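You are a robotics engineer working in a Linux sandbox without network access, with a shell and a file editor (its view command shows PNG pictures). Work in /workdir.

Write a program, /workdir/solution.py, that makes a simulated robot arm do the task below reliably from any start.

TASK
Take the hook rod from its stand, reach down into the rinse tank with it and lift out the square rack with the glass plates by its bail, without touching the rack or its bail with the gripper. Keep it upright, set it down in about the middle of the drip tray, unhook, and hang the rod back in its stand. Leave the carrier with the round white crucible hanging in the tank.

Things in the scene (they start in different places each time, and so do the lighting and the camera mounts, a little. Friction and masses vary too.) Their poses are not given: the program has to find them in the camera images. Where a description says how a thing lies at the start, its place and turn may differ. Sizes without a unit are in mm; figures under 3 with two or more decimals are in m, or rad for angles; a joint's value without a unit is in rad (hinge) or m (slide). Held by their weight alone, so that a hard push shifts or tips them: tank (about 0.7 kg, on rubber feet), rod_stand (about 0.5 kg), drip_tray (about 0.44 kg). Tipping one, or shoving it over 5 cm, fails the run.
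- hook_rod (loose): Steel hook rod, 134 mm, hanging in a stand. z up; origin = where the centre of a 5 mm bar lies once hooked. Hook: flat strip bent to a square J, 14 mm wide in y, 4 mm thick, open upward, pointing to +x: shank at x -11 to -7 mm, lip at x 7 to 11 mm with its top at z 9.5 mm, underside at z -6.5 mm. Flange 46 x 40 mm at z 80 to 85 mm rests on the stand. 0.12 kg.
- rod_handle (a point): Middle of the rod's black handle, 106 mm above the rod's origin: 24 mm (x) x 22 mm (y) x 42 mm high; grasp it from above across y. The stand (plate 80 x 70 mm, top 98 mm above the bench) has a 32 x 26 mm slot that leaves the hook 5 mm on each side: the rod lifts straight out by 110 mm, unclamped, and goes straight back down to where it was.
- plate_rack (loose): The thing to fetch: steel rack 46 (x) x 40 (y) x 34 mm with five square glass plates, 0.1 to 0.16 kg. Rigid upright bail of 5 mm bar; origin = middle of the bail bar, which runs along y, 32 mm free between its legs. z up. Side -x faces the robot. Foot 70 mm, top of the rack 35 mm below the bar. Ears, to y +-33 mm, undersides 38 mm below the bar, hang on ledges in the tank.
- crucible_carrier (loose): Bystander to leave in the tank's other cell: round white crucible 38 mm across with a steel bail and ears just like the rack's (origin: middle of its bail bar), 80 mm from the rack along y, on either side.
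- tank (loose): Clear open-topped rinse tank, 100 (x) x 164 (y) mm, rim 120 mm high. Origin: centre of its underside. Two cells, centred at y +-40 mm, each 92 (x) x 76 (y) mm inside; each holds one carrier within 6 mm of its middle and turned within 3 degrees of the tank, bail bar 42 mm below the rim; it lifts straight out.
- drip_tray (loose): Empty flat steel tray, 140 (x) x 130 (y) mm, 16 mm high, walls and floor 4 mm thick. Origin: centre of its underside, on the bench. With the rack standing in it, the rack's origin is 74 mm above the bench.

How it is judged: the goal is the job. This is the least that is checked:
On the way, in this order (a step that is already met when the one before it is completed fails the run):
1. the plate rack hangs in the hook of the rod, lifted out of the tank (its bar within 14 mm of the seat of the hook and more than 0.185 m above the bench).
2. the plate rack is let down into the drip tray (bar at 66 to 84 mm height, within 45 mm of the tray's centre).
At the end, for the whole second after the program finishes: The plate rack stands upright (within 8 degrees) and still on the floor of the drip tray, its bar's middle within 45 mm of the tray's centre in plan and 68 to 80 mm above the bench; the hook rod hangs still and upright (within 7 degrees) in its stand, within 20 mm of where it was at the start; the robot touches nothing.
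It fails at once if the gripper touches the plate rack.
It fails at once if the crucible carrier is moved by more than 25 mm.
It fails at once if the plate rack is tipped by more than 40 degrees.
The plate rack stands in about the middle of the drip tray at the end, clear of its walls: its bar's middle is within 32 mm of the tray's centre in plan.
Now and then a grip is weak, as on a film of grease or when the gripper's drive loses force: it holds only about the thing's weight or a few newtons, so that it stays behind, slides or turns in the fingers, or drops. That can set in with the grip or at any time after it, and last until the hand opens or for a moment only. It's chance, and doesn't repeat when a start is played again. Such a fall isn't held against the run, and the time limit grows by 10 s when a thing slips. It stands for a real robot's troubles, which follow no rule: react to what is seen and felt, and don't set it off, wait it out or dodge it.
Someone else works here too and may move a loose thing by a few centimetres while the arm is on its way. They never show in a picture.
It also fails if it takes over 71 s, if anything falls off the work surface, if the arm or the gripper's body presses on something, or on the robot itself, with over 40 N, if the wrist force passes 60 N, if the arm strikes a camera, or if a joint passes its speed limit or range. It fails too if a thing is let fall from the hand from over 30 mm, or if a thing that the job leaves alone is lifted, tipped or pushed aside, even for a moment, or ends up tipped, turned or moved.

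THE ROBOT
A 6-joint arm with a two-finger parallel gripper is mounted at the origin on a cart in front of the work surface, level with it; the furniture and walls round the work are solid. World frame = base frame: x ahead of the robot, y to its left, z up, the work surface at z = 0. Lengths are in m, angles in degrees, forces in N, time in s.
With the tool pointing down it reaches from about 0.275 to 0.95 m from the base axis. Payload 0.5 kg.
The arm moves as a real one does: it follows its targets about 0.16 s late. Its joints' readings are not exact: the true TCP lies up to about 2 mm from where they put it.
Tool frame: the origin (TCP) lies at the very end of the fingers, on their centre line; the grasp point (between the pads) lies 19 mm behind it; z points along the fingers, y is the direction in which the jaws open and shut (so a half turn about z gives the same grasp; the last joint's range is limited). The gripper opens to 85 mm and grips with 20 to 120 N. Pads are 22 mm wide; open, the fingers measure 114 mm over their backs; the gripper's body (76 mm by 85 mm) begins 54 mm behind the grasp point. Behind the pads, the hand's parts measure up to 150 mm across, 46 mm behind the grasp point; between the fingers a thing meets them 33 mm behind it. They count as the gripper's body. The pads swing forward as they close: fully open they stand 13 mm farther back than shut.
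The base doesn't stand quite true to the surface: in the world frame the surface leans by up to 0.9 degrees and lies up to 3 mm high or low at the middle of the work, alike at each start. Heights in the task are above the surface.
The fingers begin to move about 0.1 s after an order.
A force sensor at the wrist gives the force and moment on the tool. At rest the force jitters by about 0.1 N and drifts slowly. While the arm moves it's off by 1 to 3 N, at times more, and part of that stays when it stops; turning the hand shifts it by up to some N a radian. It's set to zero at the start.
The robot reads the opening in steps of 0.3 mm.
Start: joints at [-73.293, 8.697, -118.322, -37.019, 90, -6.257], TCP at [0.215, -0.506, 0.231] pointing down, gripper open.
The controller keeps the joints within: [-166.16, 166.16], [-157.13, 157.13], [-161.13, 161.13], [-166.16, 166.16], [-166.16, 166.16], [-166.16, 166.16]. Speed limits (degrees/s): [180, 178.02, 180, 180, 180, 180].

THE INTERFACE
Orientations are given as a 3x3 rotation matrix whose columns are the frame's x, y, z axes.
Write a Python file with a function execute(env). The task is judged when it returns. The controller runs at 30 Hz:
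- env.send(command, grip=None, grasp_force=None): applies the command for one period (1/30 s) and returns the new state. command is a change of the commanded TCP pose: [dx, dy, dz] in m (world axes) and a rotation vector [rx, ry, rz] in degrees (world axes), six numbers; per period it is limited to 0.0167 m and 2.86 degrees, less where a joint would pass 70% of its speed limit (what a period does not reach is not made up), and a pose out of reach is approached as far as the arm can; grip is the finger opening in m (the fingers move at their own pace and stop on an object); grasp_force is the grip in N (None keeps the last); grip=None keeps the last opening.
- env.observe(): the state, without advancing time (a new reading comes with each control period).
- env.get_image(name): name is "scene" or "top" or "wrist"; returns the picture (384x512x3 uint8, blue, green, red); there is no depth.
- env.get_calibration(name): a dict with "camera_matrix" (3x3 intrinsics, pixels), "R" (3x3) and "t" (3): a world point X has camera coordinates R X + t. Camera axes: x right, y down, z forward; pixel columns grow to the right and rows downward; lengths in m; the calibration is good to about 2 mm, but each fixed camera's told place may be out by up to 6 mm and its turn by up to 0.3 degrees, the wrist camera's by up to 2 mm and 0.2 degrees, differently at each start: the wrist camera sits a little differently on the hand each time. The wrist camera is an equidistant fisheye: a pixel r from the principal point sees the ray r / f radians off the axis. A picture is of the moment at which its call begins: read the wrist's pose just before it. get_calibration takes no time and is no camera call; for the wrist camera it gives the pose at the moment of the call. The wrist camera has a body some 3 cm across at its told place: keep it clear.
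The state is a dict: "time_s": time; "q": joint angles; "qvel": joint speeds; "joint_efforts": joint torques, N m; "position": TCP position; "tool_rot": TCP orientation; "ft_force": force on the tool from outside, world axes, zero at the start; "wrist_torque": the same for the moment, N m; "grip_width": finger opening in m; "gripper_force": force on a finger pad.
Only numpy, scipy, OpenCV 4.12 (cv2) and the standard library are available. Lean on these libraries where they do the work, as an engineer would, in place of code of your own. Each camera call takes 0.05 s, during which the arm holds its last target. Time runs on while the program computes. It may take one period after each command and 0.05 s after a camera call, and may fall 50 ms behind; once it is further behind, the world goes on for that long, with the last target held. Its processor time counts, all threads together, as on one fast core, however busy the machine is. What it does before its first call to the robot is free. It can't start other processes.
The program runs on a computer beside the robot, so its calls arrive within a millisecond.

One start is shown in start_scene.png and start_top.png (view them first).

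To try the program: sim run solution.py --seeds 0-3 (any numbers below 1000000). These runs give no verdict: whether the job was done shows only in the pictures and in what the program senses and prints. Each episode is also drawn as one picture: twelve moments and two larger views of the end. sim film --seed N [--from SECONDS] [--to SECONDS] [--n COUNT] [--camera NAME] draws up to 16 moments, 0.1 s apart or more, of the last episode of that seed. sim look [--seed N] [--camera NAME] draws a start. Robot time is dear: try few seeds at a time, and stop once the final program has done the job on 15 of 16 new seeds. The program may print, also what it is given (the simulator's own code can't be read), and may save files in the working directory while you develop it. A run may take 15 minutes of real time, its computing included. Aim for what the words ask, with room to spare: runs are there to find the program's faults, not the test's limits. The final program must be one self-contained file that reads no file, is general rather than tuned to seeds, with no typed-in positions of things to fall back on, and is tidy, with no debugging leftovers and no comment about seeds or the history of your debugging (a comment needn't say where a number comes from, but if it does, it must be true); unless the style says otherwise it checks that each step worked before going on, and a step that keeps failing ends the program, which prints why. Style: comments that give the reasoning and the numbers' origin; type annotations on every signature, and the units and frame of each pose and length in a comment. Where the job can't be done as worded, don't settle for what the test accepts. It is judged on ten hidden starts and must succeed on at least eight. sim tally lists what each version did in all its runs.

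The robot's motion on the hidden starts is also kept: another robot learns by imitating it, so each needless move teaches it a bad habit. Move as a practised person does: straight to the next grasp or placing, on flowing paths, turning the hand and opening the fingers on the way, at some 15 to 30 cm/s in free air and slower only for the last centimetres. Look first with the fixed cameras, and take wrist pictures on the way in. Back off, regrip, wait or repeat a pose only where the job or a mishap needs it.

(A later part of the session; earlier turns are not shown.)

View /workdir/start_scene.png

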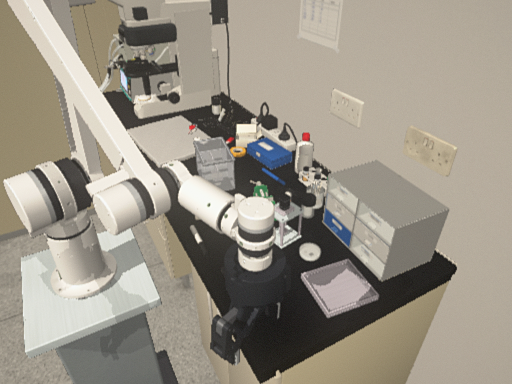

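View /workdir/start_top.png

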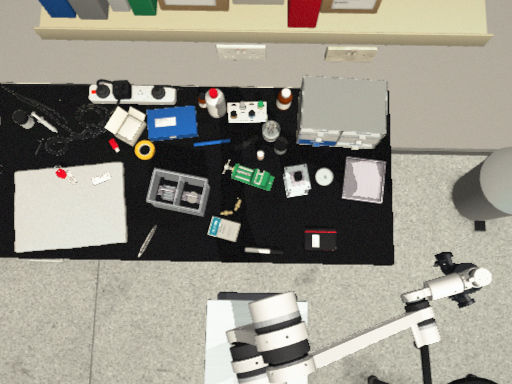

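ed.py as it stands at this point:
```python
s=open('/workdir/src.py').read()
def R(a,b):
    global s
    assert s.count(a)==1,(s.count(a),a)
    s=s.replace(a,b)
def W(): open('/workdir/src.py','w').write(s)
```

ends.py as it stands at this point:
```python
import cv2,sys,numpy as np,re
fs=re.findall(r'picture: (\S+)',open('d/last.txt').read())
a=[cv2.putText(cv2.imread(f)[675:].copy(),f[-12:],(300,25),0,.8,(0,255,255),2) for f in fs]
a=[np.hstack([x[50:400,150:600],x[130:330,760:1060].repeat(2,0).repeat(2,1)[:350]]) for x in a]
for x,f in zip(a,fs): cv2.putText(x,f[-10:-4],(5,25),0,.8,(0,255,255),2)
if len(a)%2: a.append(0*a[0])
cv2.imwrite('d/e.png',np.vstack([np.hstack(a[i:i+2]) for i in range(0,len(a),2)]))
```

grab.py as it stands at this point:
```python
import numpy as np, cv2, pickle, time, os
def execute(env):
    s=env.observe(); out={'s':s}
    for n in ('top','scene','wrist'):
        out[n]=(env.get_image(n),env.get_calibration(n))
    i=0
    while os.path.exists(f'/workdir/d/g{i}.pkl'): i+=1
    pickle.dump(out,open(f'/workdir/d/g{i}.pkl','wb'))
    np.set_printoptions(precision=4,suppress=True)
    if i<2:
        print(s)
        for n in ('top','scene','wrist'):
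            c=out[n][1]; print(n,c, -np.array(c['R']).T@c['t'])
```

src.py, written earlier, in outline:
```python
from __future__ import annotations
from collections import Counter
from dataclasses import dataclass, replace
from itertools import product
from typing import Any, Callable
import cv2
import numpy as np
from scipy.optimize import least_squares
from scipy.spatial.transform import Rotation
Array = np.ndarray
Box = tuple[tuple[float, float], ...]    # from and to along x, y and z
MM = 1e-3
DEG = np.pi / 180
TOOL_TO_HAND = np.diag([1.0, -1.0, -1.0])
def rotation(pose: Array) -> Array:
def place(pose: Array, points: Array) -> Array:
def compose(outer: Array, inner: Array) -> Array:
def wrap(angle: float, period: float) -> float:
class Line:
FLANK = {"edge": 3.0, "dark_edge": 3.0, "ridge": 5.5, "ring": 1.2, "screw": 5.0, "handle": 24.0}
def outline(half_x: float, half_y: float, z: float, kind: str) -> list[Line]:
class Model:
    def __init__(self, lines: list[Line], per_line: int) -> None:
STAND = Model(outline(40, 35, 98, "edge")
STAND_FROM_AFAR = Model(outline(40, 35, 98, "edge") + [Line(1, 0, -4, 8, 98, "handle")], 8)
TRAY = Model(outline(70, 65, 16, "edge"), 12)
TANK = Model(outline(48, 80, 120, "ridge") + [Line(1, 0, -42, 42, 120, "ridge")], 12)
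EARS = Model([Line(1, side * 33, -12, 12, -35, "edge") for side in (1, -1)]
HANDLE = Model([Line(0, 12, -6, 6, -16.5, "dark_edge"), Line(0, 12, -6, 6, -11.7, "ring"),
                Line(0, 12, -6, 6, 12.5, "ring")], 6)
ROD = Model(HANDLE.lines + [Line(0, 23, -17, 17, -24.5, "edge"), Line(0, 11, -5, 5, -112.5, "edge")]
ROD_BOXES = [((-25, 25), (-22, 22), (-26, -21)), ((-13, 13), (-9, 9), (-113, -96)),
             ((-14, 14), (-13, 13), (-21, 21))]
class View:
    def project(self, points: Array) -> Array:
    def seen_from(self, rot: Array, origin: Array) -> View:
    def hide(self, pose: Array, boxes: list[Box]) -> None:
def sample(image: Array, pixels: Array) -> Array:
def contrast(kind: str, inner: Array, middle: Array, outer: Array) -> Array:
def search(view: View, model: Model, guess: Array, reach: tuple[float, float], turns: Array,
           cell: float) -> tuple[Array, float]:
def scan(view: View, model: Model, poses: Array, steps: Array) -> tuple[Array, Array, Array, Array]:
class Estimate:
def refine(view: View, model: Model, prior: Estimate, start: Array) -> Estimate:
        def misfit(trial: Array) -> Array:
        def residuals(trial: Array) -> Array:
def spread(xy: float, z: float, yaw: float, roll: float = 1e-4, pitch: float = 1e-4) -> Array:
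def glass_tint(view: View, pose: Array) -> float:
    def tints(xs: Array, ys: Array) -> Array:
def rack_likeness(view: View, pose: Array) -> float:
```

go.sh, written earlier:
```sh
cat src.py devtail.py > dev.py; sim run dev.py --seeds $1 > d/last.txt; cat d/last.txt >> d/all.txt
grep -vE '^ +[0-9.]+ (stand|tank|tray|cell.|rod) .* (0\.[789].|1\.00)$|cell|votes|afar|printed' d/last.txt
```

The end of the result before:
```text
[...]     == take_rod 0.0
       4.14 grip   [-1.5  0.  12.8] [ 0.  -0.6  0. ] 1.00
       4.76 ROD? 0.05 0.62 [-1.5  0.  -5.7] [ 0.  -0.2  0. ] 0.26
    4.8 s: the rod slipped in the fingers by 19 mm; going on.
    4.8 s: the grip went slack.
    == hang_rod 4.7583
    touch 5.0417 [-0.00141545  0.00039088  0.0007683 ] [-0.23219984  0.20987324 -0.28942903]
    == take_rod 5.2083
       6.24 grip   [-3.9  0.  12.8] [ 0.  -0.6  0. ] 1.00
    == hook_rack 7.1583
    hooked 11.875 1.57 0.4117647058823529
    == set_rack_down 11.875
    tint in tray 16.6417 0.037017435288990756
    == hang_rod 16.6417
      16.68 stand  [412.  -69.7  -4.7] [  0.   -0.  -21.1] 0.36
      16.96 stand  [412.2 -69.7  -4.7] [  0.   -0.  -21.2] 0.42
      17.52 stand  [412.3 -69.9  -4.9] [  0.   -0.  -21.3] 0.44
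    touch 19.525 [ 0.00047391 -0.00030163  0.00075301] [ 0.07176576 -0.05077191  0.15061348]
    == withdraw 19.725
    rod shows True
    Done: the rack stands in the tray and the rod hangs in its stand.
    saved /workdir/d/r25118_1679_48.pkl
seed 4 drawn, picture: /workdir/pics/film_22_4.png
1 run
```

```bash
cd /workdir; rm d/inj.txt; python3 - <<'E'
from ed import *
R('''            self.rise(self.here(), bench + STAND_TOP + 0.02, bench + RIM + 0.045, 0.15)''','''            # Rising over the stand's middle also centres a rod that hung askew in the slot.
            start = np.r_[self.stand.pose[:2], self.here()[2:]]
            self.rise(start, bench + STAND_TOP + 0.02, bench + RIM + 0.045, 0.15)''')
R('{news}; going on.")','{news}.")')
W()
E
sh go.sh 10-17 | grep -vE '^ +==|stand  '; python3 ends.py
```

View /workdir/pics/film_21_3.png

View /workdir/d/e.png

```text
seed 10: ran (20.37 s, 0.53 s of it while the program computed)
  peaks (forces smoothed over 0.04 s; joint_speed as a share of its limit): {'wrist_N': 6.76, 'joint_speed': 0.41}
       4.09 grip   [-0.8  0.  12.7] [-0.  -0.3 -0. ] 1.00
    hooked 10.0583 2.51 0.3055555555555556
    tint in tray 15.2417 0.012824007356473266
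    touch 18.1583 [ 0.00048362 -0.00015666  0.00079499] [-0.197019   -0.05387699 -0.16909617]
    rod shows True
    Done: the rack stands in the tray and the rod hangs in its stand.
    saved /workdir/d/r25207_1724_605.pkl
seed 11: ran (25.75 s, 0.67 s of it while the program computed)
  peaks (forces smoothed over 0.04 s; joint_speed as a share of its limit): {'wrist_N': 3.35, 'joint_speed': 0.55}
    5.3 s: the wrist camera does not show the stand where it was.
       9.07 grip   [-0.3  0.  13.3] [ 0.  -0.7  0. ] 1.00
    hooked 15.3083 1.63 0.25
    tint in tray 20.7083 0.04712459564408396
    touch 23.475 [0.00012208 0.00272037 0.00063233] [0.01378424 0.35538826 0.01347293]
    rod shows True
    Done: the rack stands in the tray and the rod hangs in its stand.
    saved /workdir/d/r25276_1726_507.pkl
seed 12: ran (20.22 s, 0.47 s of it while the program computed)
  peaks (forces smoothed over 0.04 s; joint_speed as a share of its limit): {'wrist_N': 3.15, 'joint_speed': 0.29}
       4.10 grip   [ 1.2  0.  12.8] [-0.  -0.4 -0. ] 1.00
    hooked 9.9333 1.5 0.25
    tint in tray 15.05 0.021001947385079003
    touch 18.0 [ 0.00050525 -0.0002253   0.00093549] [0.148093   0.03100712 0.61956825]
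    rod shows True
    Done: the rack stands in the tray and the rod hangs in its stand.
    saved /workdir/d/r25206_1723_196.pkl
seed 13: ran (20.35 s, 0.52 s of it while the program computed)
  peaks (forces smoothed over 0.04 s; joint_speed as a share of its limit): {'wrist_N': 6.43, 'joint_speed': 0.36}; upsets: ['drip_tray was moved 32 mm at 3.3 s']
       4.37 grip   [-1.9  0.  12.9] [ 0.  -0.7  0. ] 1.00
    hooked 10.0 1.77 0.23529411764705882
    tint in tray 15.0 0.025113791896107185
    touch 18.1333 [ 0.00045432 -0.0005813   0.00081633] [0.09432591 0.00375118 0.1231062 ]
    rod shows True
    Done: the rack stands in the tray and the rod hangs in its stand.
    saved /workdir/d/r25218_1728_854.pkl
seed 14: ran (20.91 s, 0.53 s of it while the program computed)
  peaks (forces smoothed over 0.04 s; joint_speed as a share of its limit): {'wrist_N': 5.5, 'joint_speed': 0.27}
       4.36 grip   [ 0.   0.  12.8] [ 0.  -0.8  0. ] 1.00
       5.31 ROD? 0.69 0.70 [ 0.1 -0.  13. ] [ 0. -1.  0.] 0.48
       5.86 ROD? 0.68 0.68 [ 0.2 -0.  13.3] [-0.  -0.7  0. ] 0.67
    hooked 10.125 2.15 0.3333333333333333
      13.76 ROD? 0.69 0.70 [ 0.2 -0.  13. ] [-0.1 -1.2  0. ] 0.37
      14.04 ROD? 0.67 0.68 [ 0.  -0.  12.7] [-0.1 -1.1  0. ] 0.33
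      14.49 ROD? 0.68 0.71 [-0.1  0.1 12.4] [-0.1 -1.1  0. ] 0.37
      14.78 ROD? 0.65 0.66 [ 0.  -0.  12.7] [-0.1 -1.2  0. ] 0.33
      15.06 ROD? 0.66 0.66 [ 0.  -0.1 12.6] [-0.1 -1.7  0. ] 0.48
      15.34 ROD? 0.65 0.66 [ 0.1 -0.  12.8] [-0.1 -1.1  0. ] 0.44
    tint in tray 15.425 0.023030167938531798
      17.02 ROD? 0.69 0.72 [-0.   0.  12.7] [-0.1 -0.9 -0. ] 0.48
      17.31 ROD? 0.69 0.71 [ 0.   0.  12.8] [-0.1 -1.  -0. ] 0.50
      17.59 ROD? 0.66 0.69 [ 0.1  0.1 12.8] [-0.1 -1.1 -0. ] 0.50
    touch 18.6417 [ 0.00044436 -0.00027486  0.00081497] [-0.01976037  0.17066913 -0.2404725 ]
    rod shows True
    Done: the rack stands in the tray and the rod hangs in its stand.
    saved /workdir/d/r25267_1756_903.pkl
seed 15: ran (20.92 s, 0.48 s of it while the program computed)
  peaks (forces smoothed over 0.04 s; joint_speed as a share of its limit): {'wrist_N': 7.9, 'joint_speed': 0.24}
       4.15 grip   [-2.2  0.  12.8] [-0.  -0.8 -0. ] 0.94
    hooked 10.0833 1.65 0.2571428571428571
    tint in tray 15.55 0.023780063125168116
    touch 18.7333 [0.0005567  0.00010142 0.00086251] [ 0.02719501  0.01228406 -0.02188594]
    rod shows True
    Done: the rack stands in the tray and the rod hangs in its stand.
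    saved /workdir/d/r25326_1759_687.pkl
seed 16: ran (19.12 s, 0.49 s of it while the program computed)
  peaks (forces smoothed over 0.04 s; joint_speed as a share of its limit): {'wrist_N': 3.58, 'joint_speed': 0.39}; upsets: ['drip_tray was moved 20 mm at 2.1 s']
       4.26 grip   [ 1.3  0.  12.9] [-0.  -0.6 -0. ] 0.94
       4.66 ROD? 0.69 0.72 [ 0.9  0.1 12.1] [ 0.  -0.5  0. ] 0.39
       4.84 ROD? 0.69 0.70 [ 1.   0.2 12.3] [ 0.  -0.7  0. ] 0.37
    hooked 9.7083 1.21 0.29411764705882354
    tint in tray 14.125 0.014283167889989401
    touch 16.9083 [ 0.00046754 -0.00043316  0.00090336] [-0.17473064 -0.32781215  0.45927928]
    rod shows True
    Done: the rack stands in the tray and the rod hangs in its stand.
    saved /workdir/d/r25289_1773_600.pkl
seed 17: ran (20.96 s, 0.46 s of it while the program computed)
  peaks (forces smoothed over 0.04 s; joint_speed as a share of its limit): {'wrist_N': 4.58, 'joint_speed': 0.22}
       4.22 grip   [-1.1  0.  12.8] [-0.  -0.6 -0. ] 1.00
    hooked 10.125 1.23 0.3333333333333333
    tint in tray 15.5917 0.028437322738372073
    touch 18.775 [ 0.00043559 -0.0005368   0.00087421] [-0.55617894  0.1455188   0.24036134]
    rod shows True
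    Done: the rack stands in the tray and the rod hangs in its stand.
    saved /workdir/d/r25316_1781_596.pkl
seed 10 drawn, picture: /workdir/pics/film_30_10.png
seed 11 drawn, picture: /workdir/pics/film_30_11.png
seed 12 drawn, picture: /workdir/pics/film_30_12.png
seed 13 drawn, picture: /workdir/pics/film_30_13.png
seed 14 drawn, picture: /workdir/pics/film_30_14.png
seed 15 drawn, picture: /workdir/pics/film_30_15.png
seed 16 drawn, picture: /workdir/pics/film_30_16.png
seed 17 drawn, picture: /workdir/pics/film_30_17.png
8 run
```

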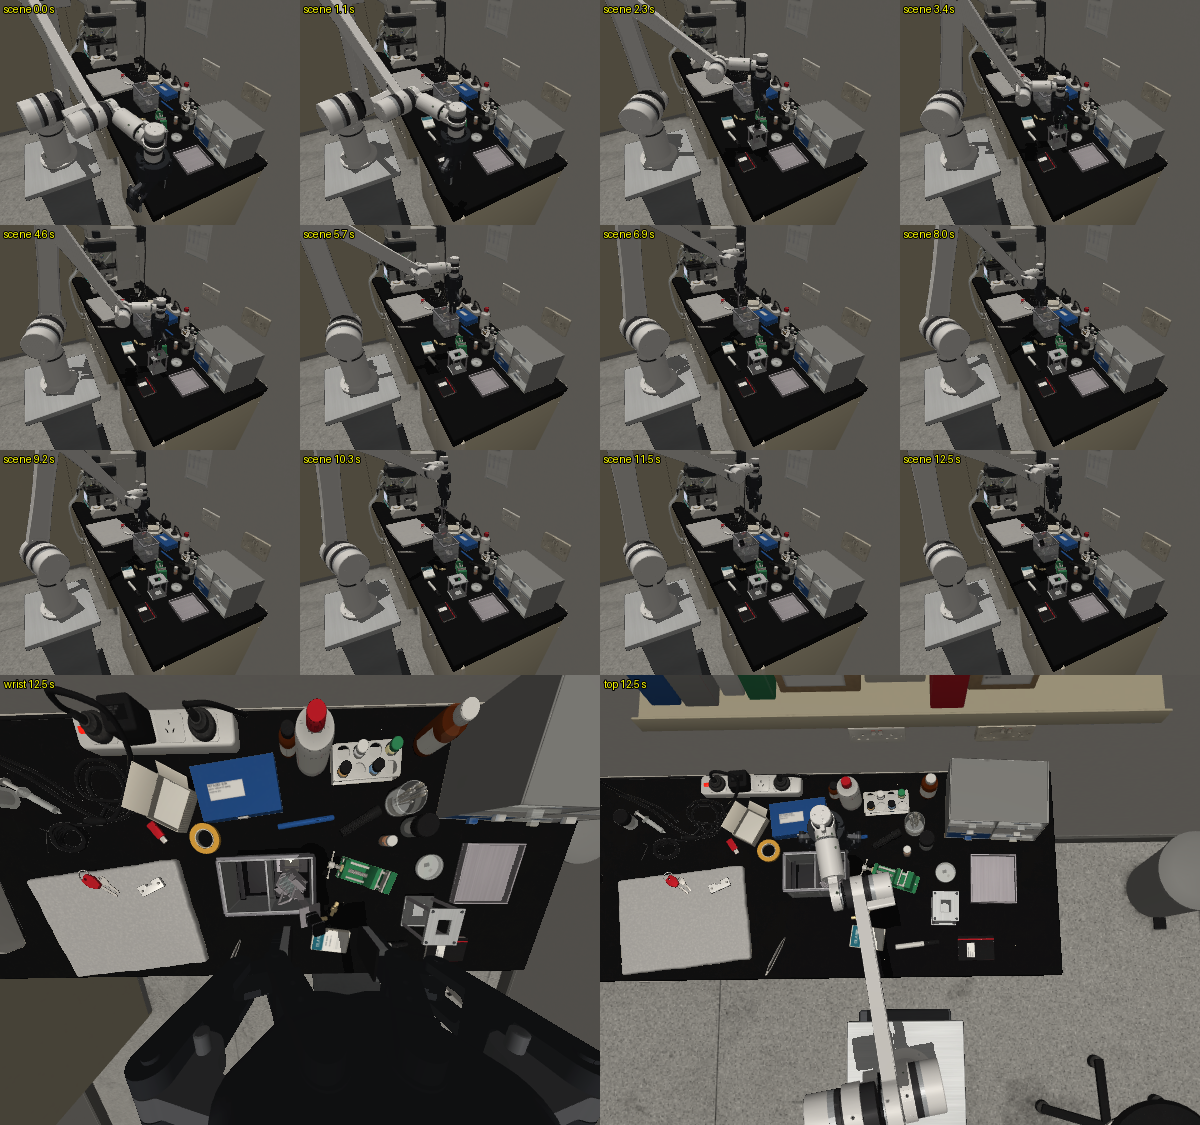

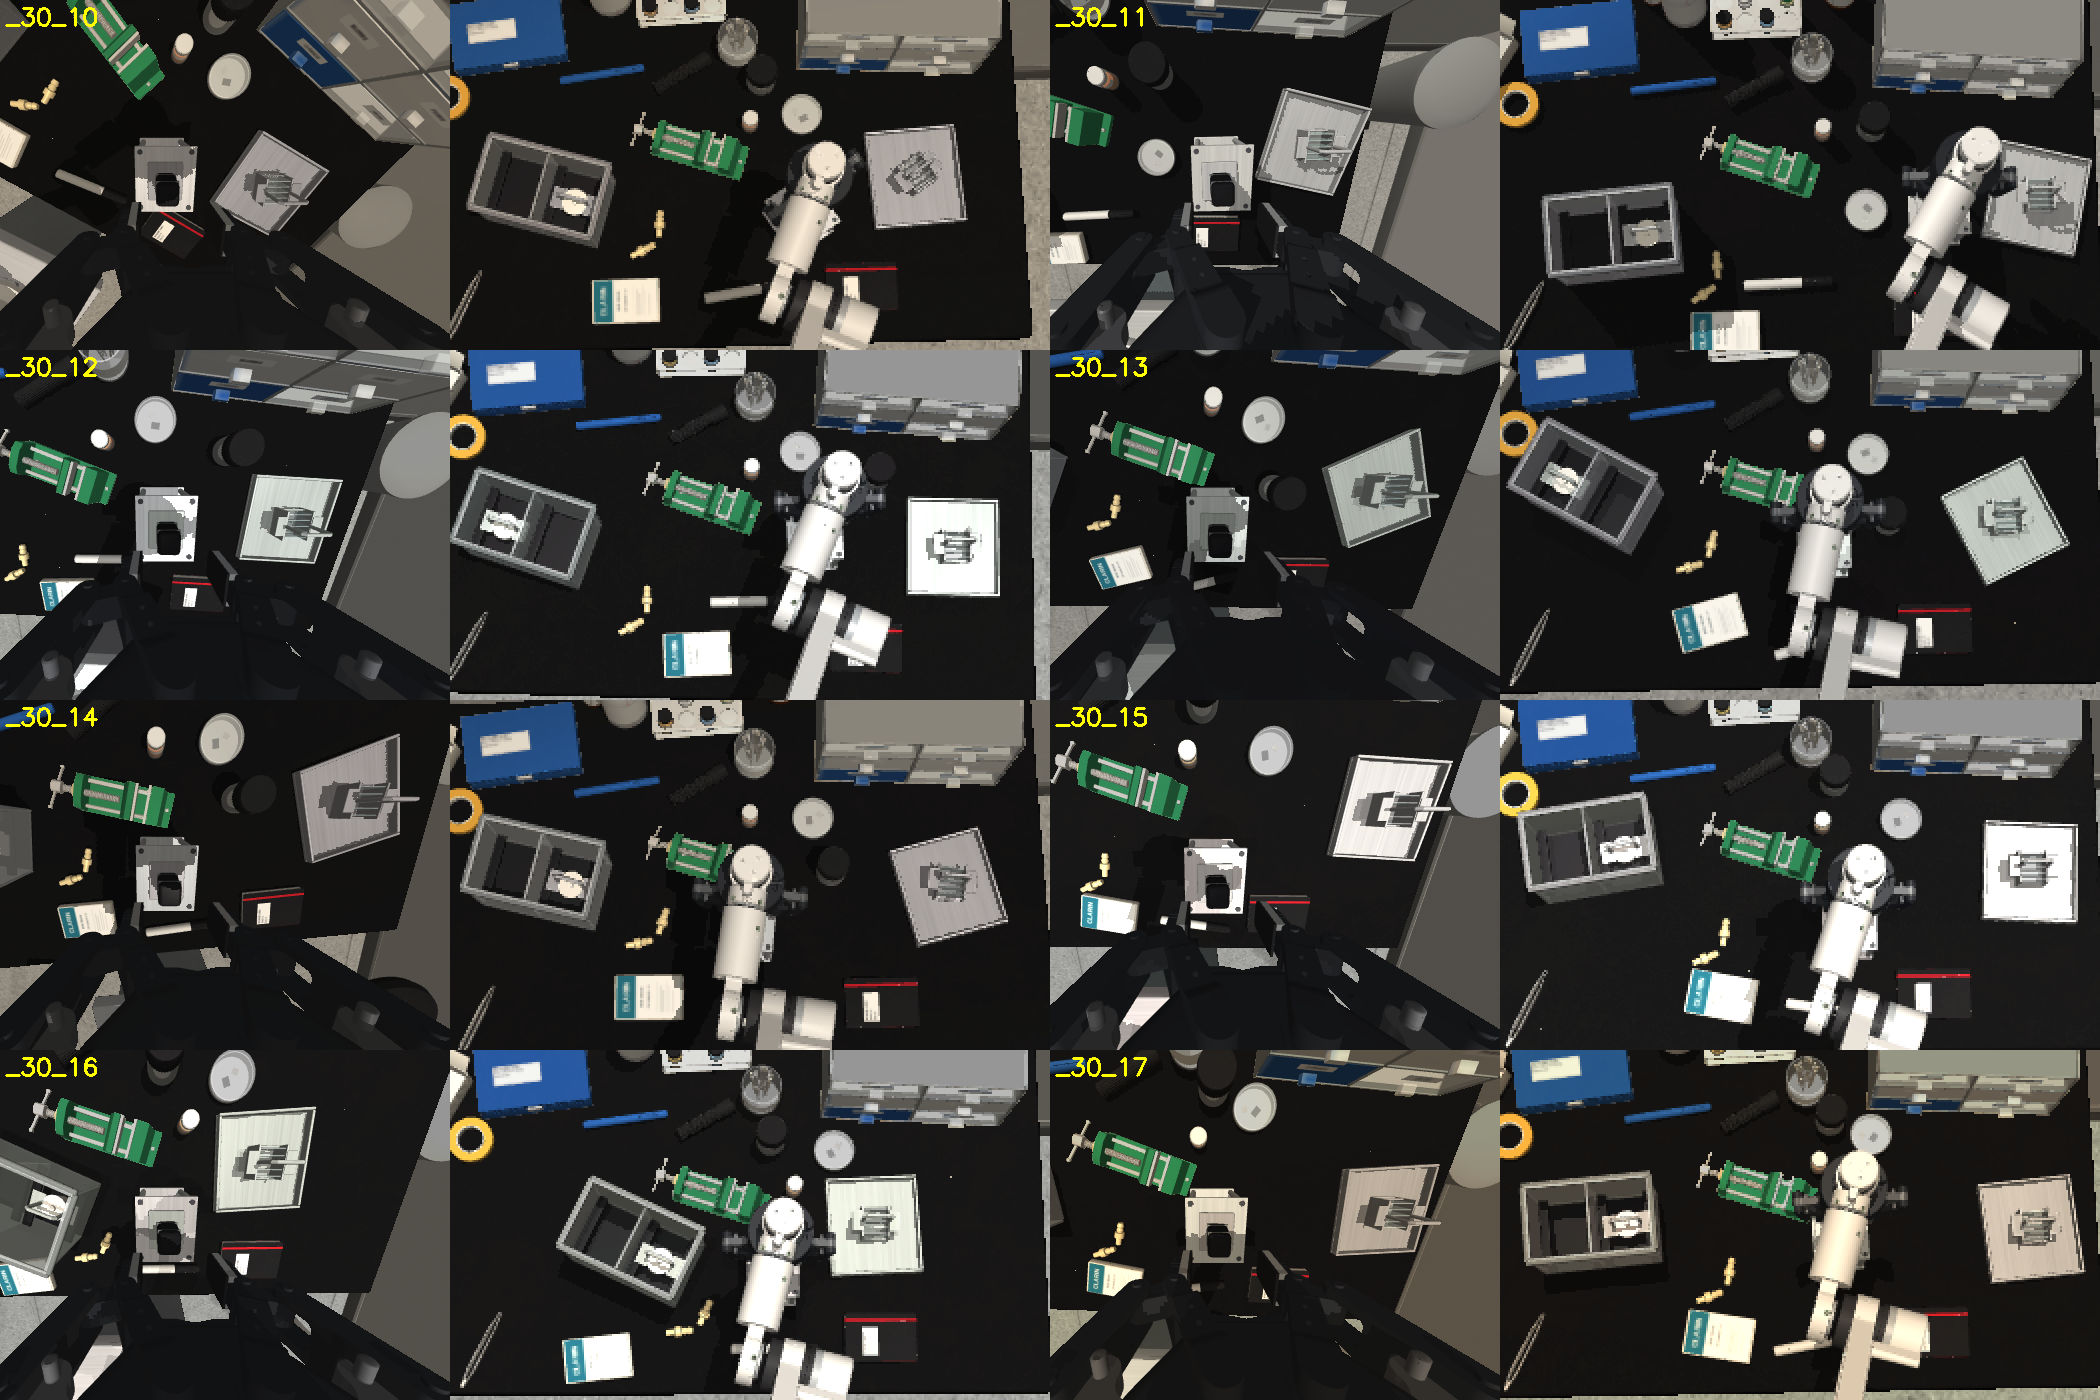

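```bash
cd /workdir; sed -i 's/^    i=0$/    i=8+int(out["top"][0].sum())%100000/' grab.py; sim run grab.py --seeds 20-39 | tail -1; grep -A14 '^seed 11' d/last.txt | head -16; cat > t4.py <<'E'
from src import *
import pickle,glob,u
def mk(img,c,f): return View(img,cv2.cvtColor(img,cv2.COLOR_BGR2GRAY).astype(np.float32),np.array(c['camera_matrix']),np.array(c['R']),np.array(c['t']),f,np.ones(img.shape[:2],np.uint8))
tops={}
for f in sorted(glob.glob('d/g*.pkl')):
    im,c=pickle.load(open(f,'rb'))['top']; tops[round(float(c['t'][0]),6)]=(im,c)
for f in sorted(glob.glob('d/r*.pkl')):
    _,_,c,im=pickle.load(open(f,'rb'))['pics'][0]; tops[round(float(c['t'][0]),6)]=(im,c)
pickle.dump(list(tops.values()),open('d/tops.pkl','wb')); print(len(tops))
E
python3 t4.py; cat > t5.py <<'E'
from src import *
import pickle,u,time
cv2.setNumThreads(1)
def mk(img,c,f): return View(img,cv2.cvtColor(img,cv2.COLOR_BGR2GRAY).astype(np.float32),np.array(c['camera_matrix']),np.array(c['R']),np.array(c['t']),f,np.ones(img.shape[:2],np.uint8))
ims=[]
for k,(im,c) in enumerate(pickle.load(open('d/tops.pkl','rb'))):
    v=mk(im,c,False); o=im.copy(); txt=str(k)
    for m,col in ((STAND_FROM_AFAR,(0,0,255)),(TANK,(0,255,0)),(TRAY,(255,0,0))):
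        p,sc=search(v,m,WORK_MIDDLE,WORK_REACH,np.arange(-90,90,5)*DEG,.003); txt+=f' {sc:.2f}'
        for q in v.project(place(p,m.points)): o[int(q[1]+.5),int(q[0]+.5)]=col
        if m is STAND_FROM_AFAR: txt+=f'({p[5]/DEG:.0f})'
    ims.append(cv2.putText(cv2.resize(o[110:260,110:410],None,fx=1.33,fy=1.33,interpolation=cv2.INTER_NEAREST),txt,(3,15),0,.6,(0,255,255),2))
while len(ims)%5: ims.append(0*ims[0])
cv2.imwrite('d/m.png',np.vstack([np.hstack(ims[i:i+5]) for i in range(0,len(ims),5)]))
E
python3 t5.py
```

View /workdir/d/m.png

```text
20 run
seed 11: ran (25.75 s, 0.67 s of it while the program computed)
  peaks (forces smoothed over 0.04 s; joint_speed as a share of its limit): {'wrist_N': 3.35, 'joint_speed': 0.55}
  printed:
    afar stand [ 0.406  0.171 -1.484] 0.75
    afar tank [0.425 0.227 0.087] 0.79
    afar tray [ 0.498 -0.349 -0.175] 0.82
         votes [ 1.36 -0.11]
    == take_rod 0.0
       2.54 stand  [405.7 170.7   0. ] [  0.   0. -85.] 0.00
       2.83 stand  [405.7 170.7   0. ] [  0.   0. -85.] 0.00
       3.11 stand  [405.7 170.7   0. ] [  0.   0. -85.] 0.00
       3.39 stand  [405.7 170.7   0. ] [  0.   0. -85.] 0.00
       3.67 stand  [405.7 170.7   0. ] [  0.   0. -85.] 0.00
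       3.96 stand  [405.7 170.7   0. ] [  0.   0. -85.] 0.00
       4.24 stand  [405.7 170.7   0. ] [  0.   0. -85.] 0.00
--
36
```

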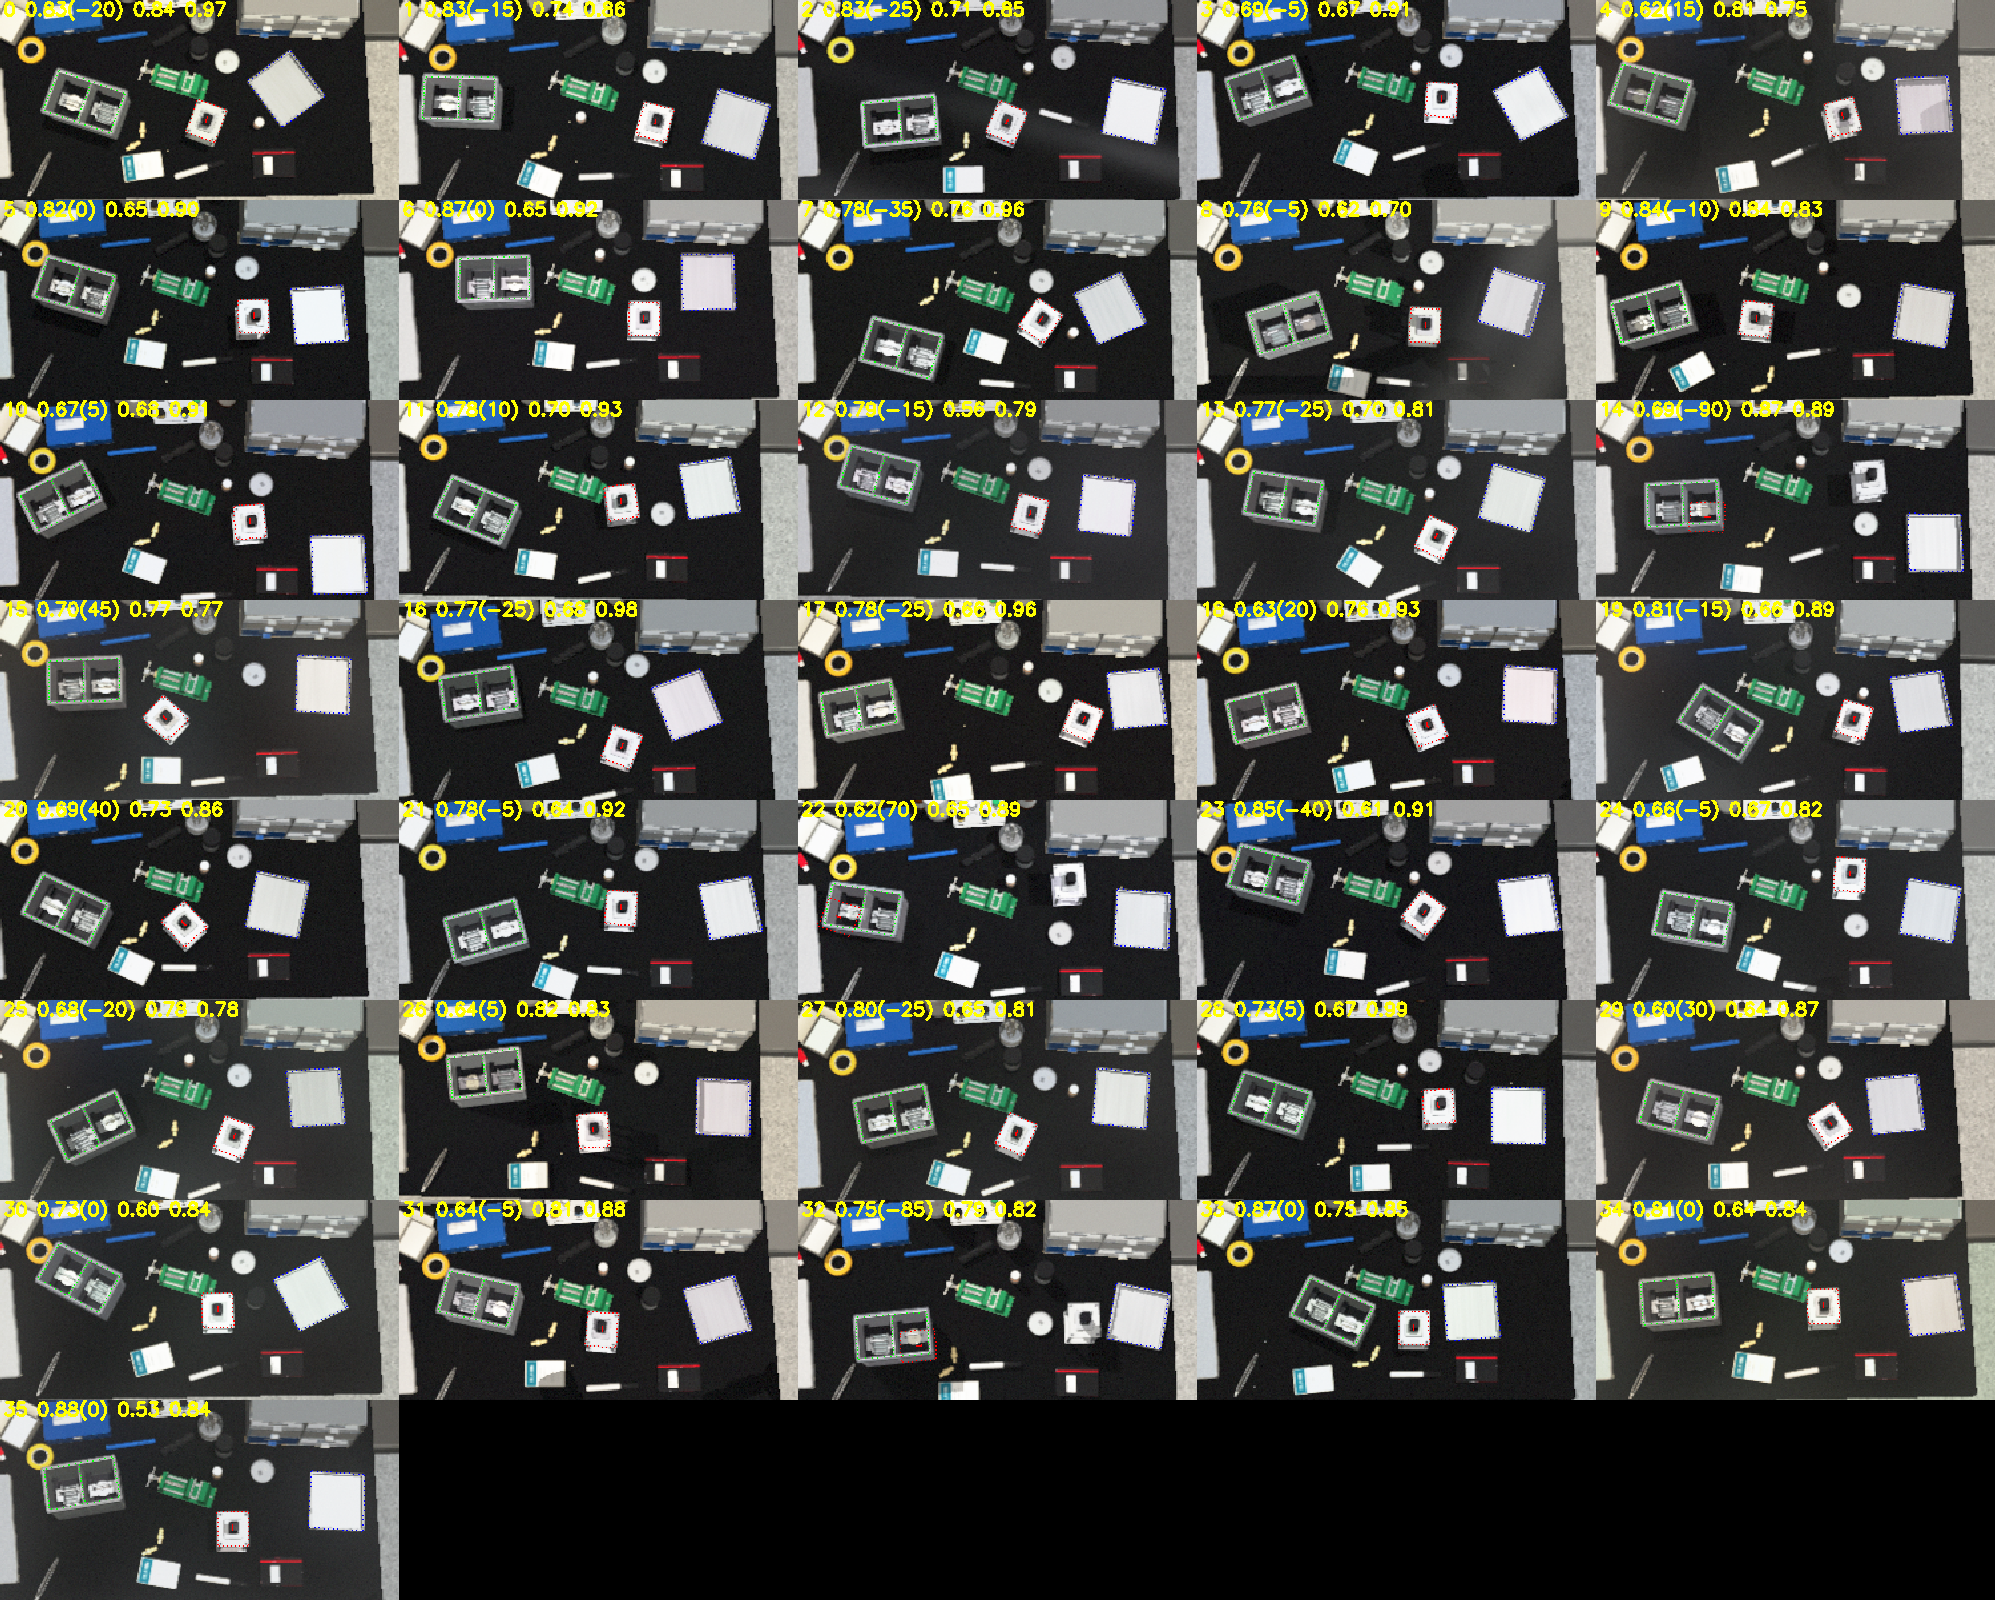

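```bash
cd /workdir; cat > t6.py <<'E'
import src
from src import *
import pickle,coarse
cv2.setNumThreads(1)
def mk(img,c,f): return View(img,cv2.cvtColor(img,cv2.COLOR_BGR2GRAY).astype(np.float32),np.array(c['camera_matrix']),np.array(c['R']),np.array(c['t']),f,np.ones(img.shape[:2],np.uint8))
for k,(im,c) in enumerate(pickle.load(open('d/tops.pkl','rb'))):
    r=coarse.find(im,c,'stand'); v=mk(im,c,False)
    p,sc=search(v,Model(outline(40,35,98,'edge'),8),np.array([r[0],r[1],0,0,0,0]),(.01,.01),np.arange(-90,90,5)*DEG,.002)
    out=[]
    for m in (TANK,TRAY):
        q,s1=search(v,m,WORK_MIDDLE,WORK_REACH,np.arange(-90,90,5)*DEG,.003)
        g=v.grey.copy(); cv2.fillConvexPoly(g,cv2.convexHull(v.project(place(q,m.points*[1.3,1.3,1])).astype(np.int32)),25)
        out+=[s1,search(replace(v,grey=g),m,WORK_MIDDLE,WORK_REACH,np.arange(-90,90,5)*DEG,.003)[1]]
    print(k,np.round(r,2),round(p[5]/DEG),np.round(out,2))
E
python3 t6.py
```

```text
0 [  0.43  -0.03 -20.     0.93   0.66] -25 [0.84 0.19 0.97 0.48]
1 [  0.46  -0.13 -15.     0.86   0.67] -15 [0.74 0.2  0.86 0.64]
2 [ 4.3e-01 -1.0e-02 -2.5e+01  9.3e-01  6.6e-01] -20 [0.71 0.2  0.85 0.59]
3 [ 0.49 -0.11 -5.    0.83  0.67] -5 [0.67 0.21 0.91 0.56]
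4 [ 0.45 -0.13 15.    0.8   0.67] -80 [0.81 0.19 0.75 0.45]
5 [ 0.47 -0.14  0.    0.89  0.67] 0 [0.65 0.24 0.9  0.6 ]
6 [ 0.45 -0.12 -5.    0.89  0.66] 0 [0.65 0.23 0.92 0.58]
7 [  0.47  -0.1  -35.     0.86   0.66] -35 [0.76 0.18 0.96 0.44]
8 [ 0.44 -0.1  -5.    0.91  0.67] 0 [0.62 0.19 0.7  0.62]
9 [  0.46   0.08 -10.     0.86   0.66] -10 [0.84 0.19 0.83 0.59]
10 [ 0.47 -0.13  5.    0.84  0.67] 5 [0.68 0.2  0.91 0.49]
11 [ 0.49 -0.09 10.    0.92  0.66] 10 [0.7  0.18 0.93 0.43]
12 [  0.46  -0.1  -15.     0.9    0.67] -15 [0.56 0.19 0.79 0.48]
13 [  0.43  -0.09 -25.     0.88   0.66] -25 [0.7  0.17 0.81 0.6 ]
14 [ 0.54 -0.18  5.    0.8   0.67] 5 [0.87 0.2  0.89 0.52]
15 [ 0.45  0.05 50.    0.88  0.66] 45 [0.77 0.16 0.77 0.44]
16 [  0.41  -0.07 -20.     0.92   0.67] -20 [0.68 0.19 0.98 0.59]
17 [  0.47  -0.2  -20.     0.88   0.68] -20 [0.66 0.23 0.96 0.54]
18 [ 0.44 -0.08 20.    0.87  0.68] 20 [0.76 0.2  0.93 0.58]
19 [  0.49  -0.16 -15.     0.88   0.66] -15 [0.66 0.15 0.89 0.35]
20 [ 0.44  0.   45.    0.91  0.67] 45 [0.73 0.2  0.86 0.4 ]
21 [ 0.49 -0.07 -5.    0.86  0.67] -5 [0.64 0.23 0.92 0.67]
22 [ 0.57 -0.17  5.    0.82  0.65] 0 [0.65 0.19 0.89 0.56]
23 [  0.47  -0.09 -40.     0.9    0.67] -40 [0.61 0.2  0.91 0.56]
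24 [ 0.56 -0.14 -5.    0.78  0.67] -5 [0.67 0.18 0.82 0.5 ]
25 [  0.42  -0.09 -20.     0.87   0.66] -20 [0.78 0.17 0.78 0.51]
26 [ 0.43 -0.02  5.    0.86  0.68] 10 [0.82 0.19 0.83 0.57]
27 [  0.43  -0.04 -25.     0.93   0.66] -25 [0.65 0.19 0.81 0.54]
28 [ 0.49 -0.12  5.    0.86  0.66] 5 [0.67 0.21 0.99 0.46]
29 [ 0.44 -0.11 35.    0.87  0.68] 35 [0.64 0.18 0.87 0.43]
30 [ 0.46 -0.04  0.    0.88  0.66] 0 [0.6  0.19 0.84 0.32]
31 [ 0.45 -0.01 -5.    0.83  0.68] -5 [0.81 0.25 0.88 0.54]
32 [ 0.47 -0.2  -5.    0.73  0.68] 0 [0.79 0.19 0.82 0.59]
33 [ 0.43 -0.05  0.    0.92  0.66] 0 [0.75 0.2  0.85 0.52]
34 [ 0.47 -0.07  0.    0.9   0.67] 0 [0.64 0.16 0.84 0.53]
35 [ 0.43 -0.08  0.    0.91  0.67] 0 [0.53 0.19 0.84 0.48]
```

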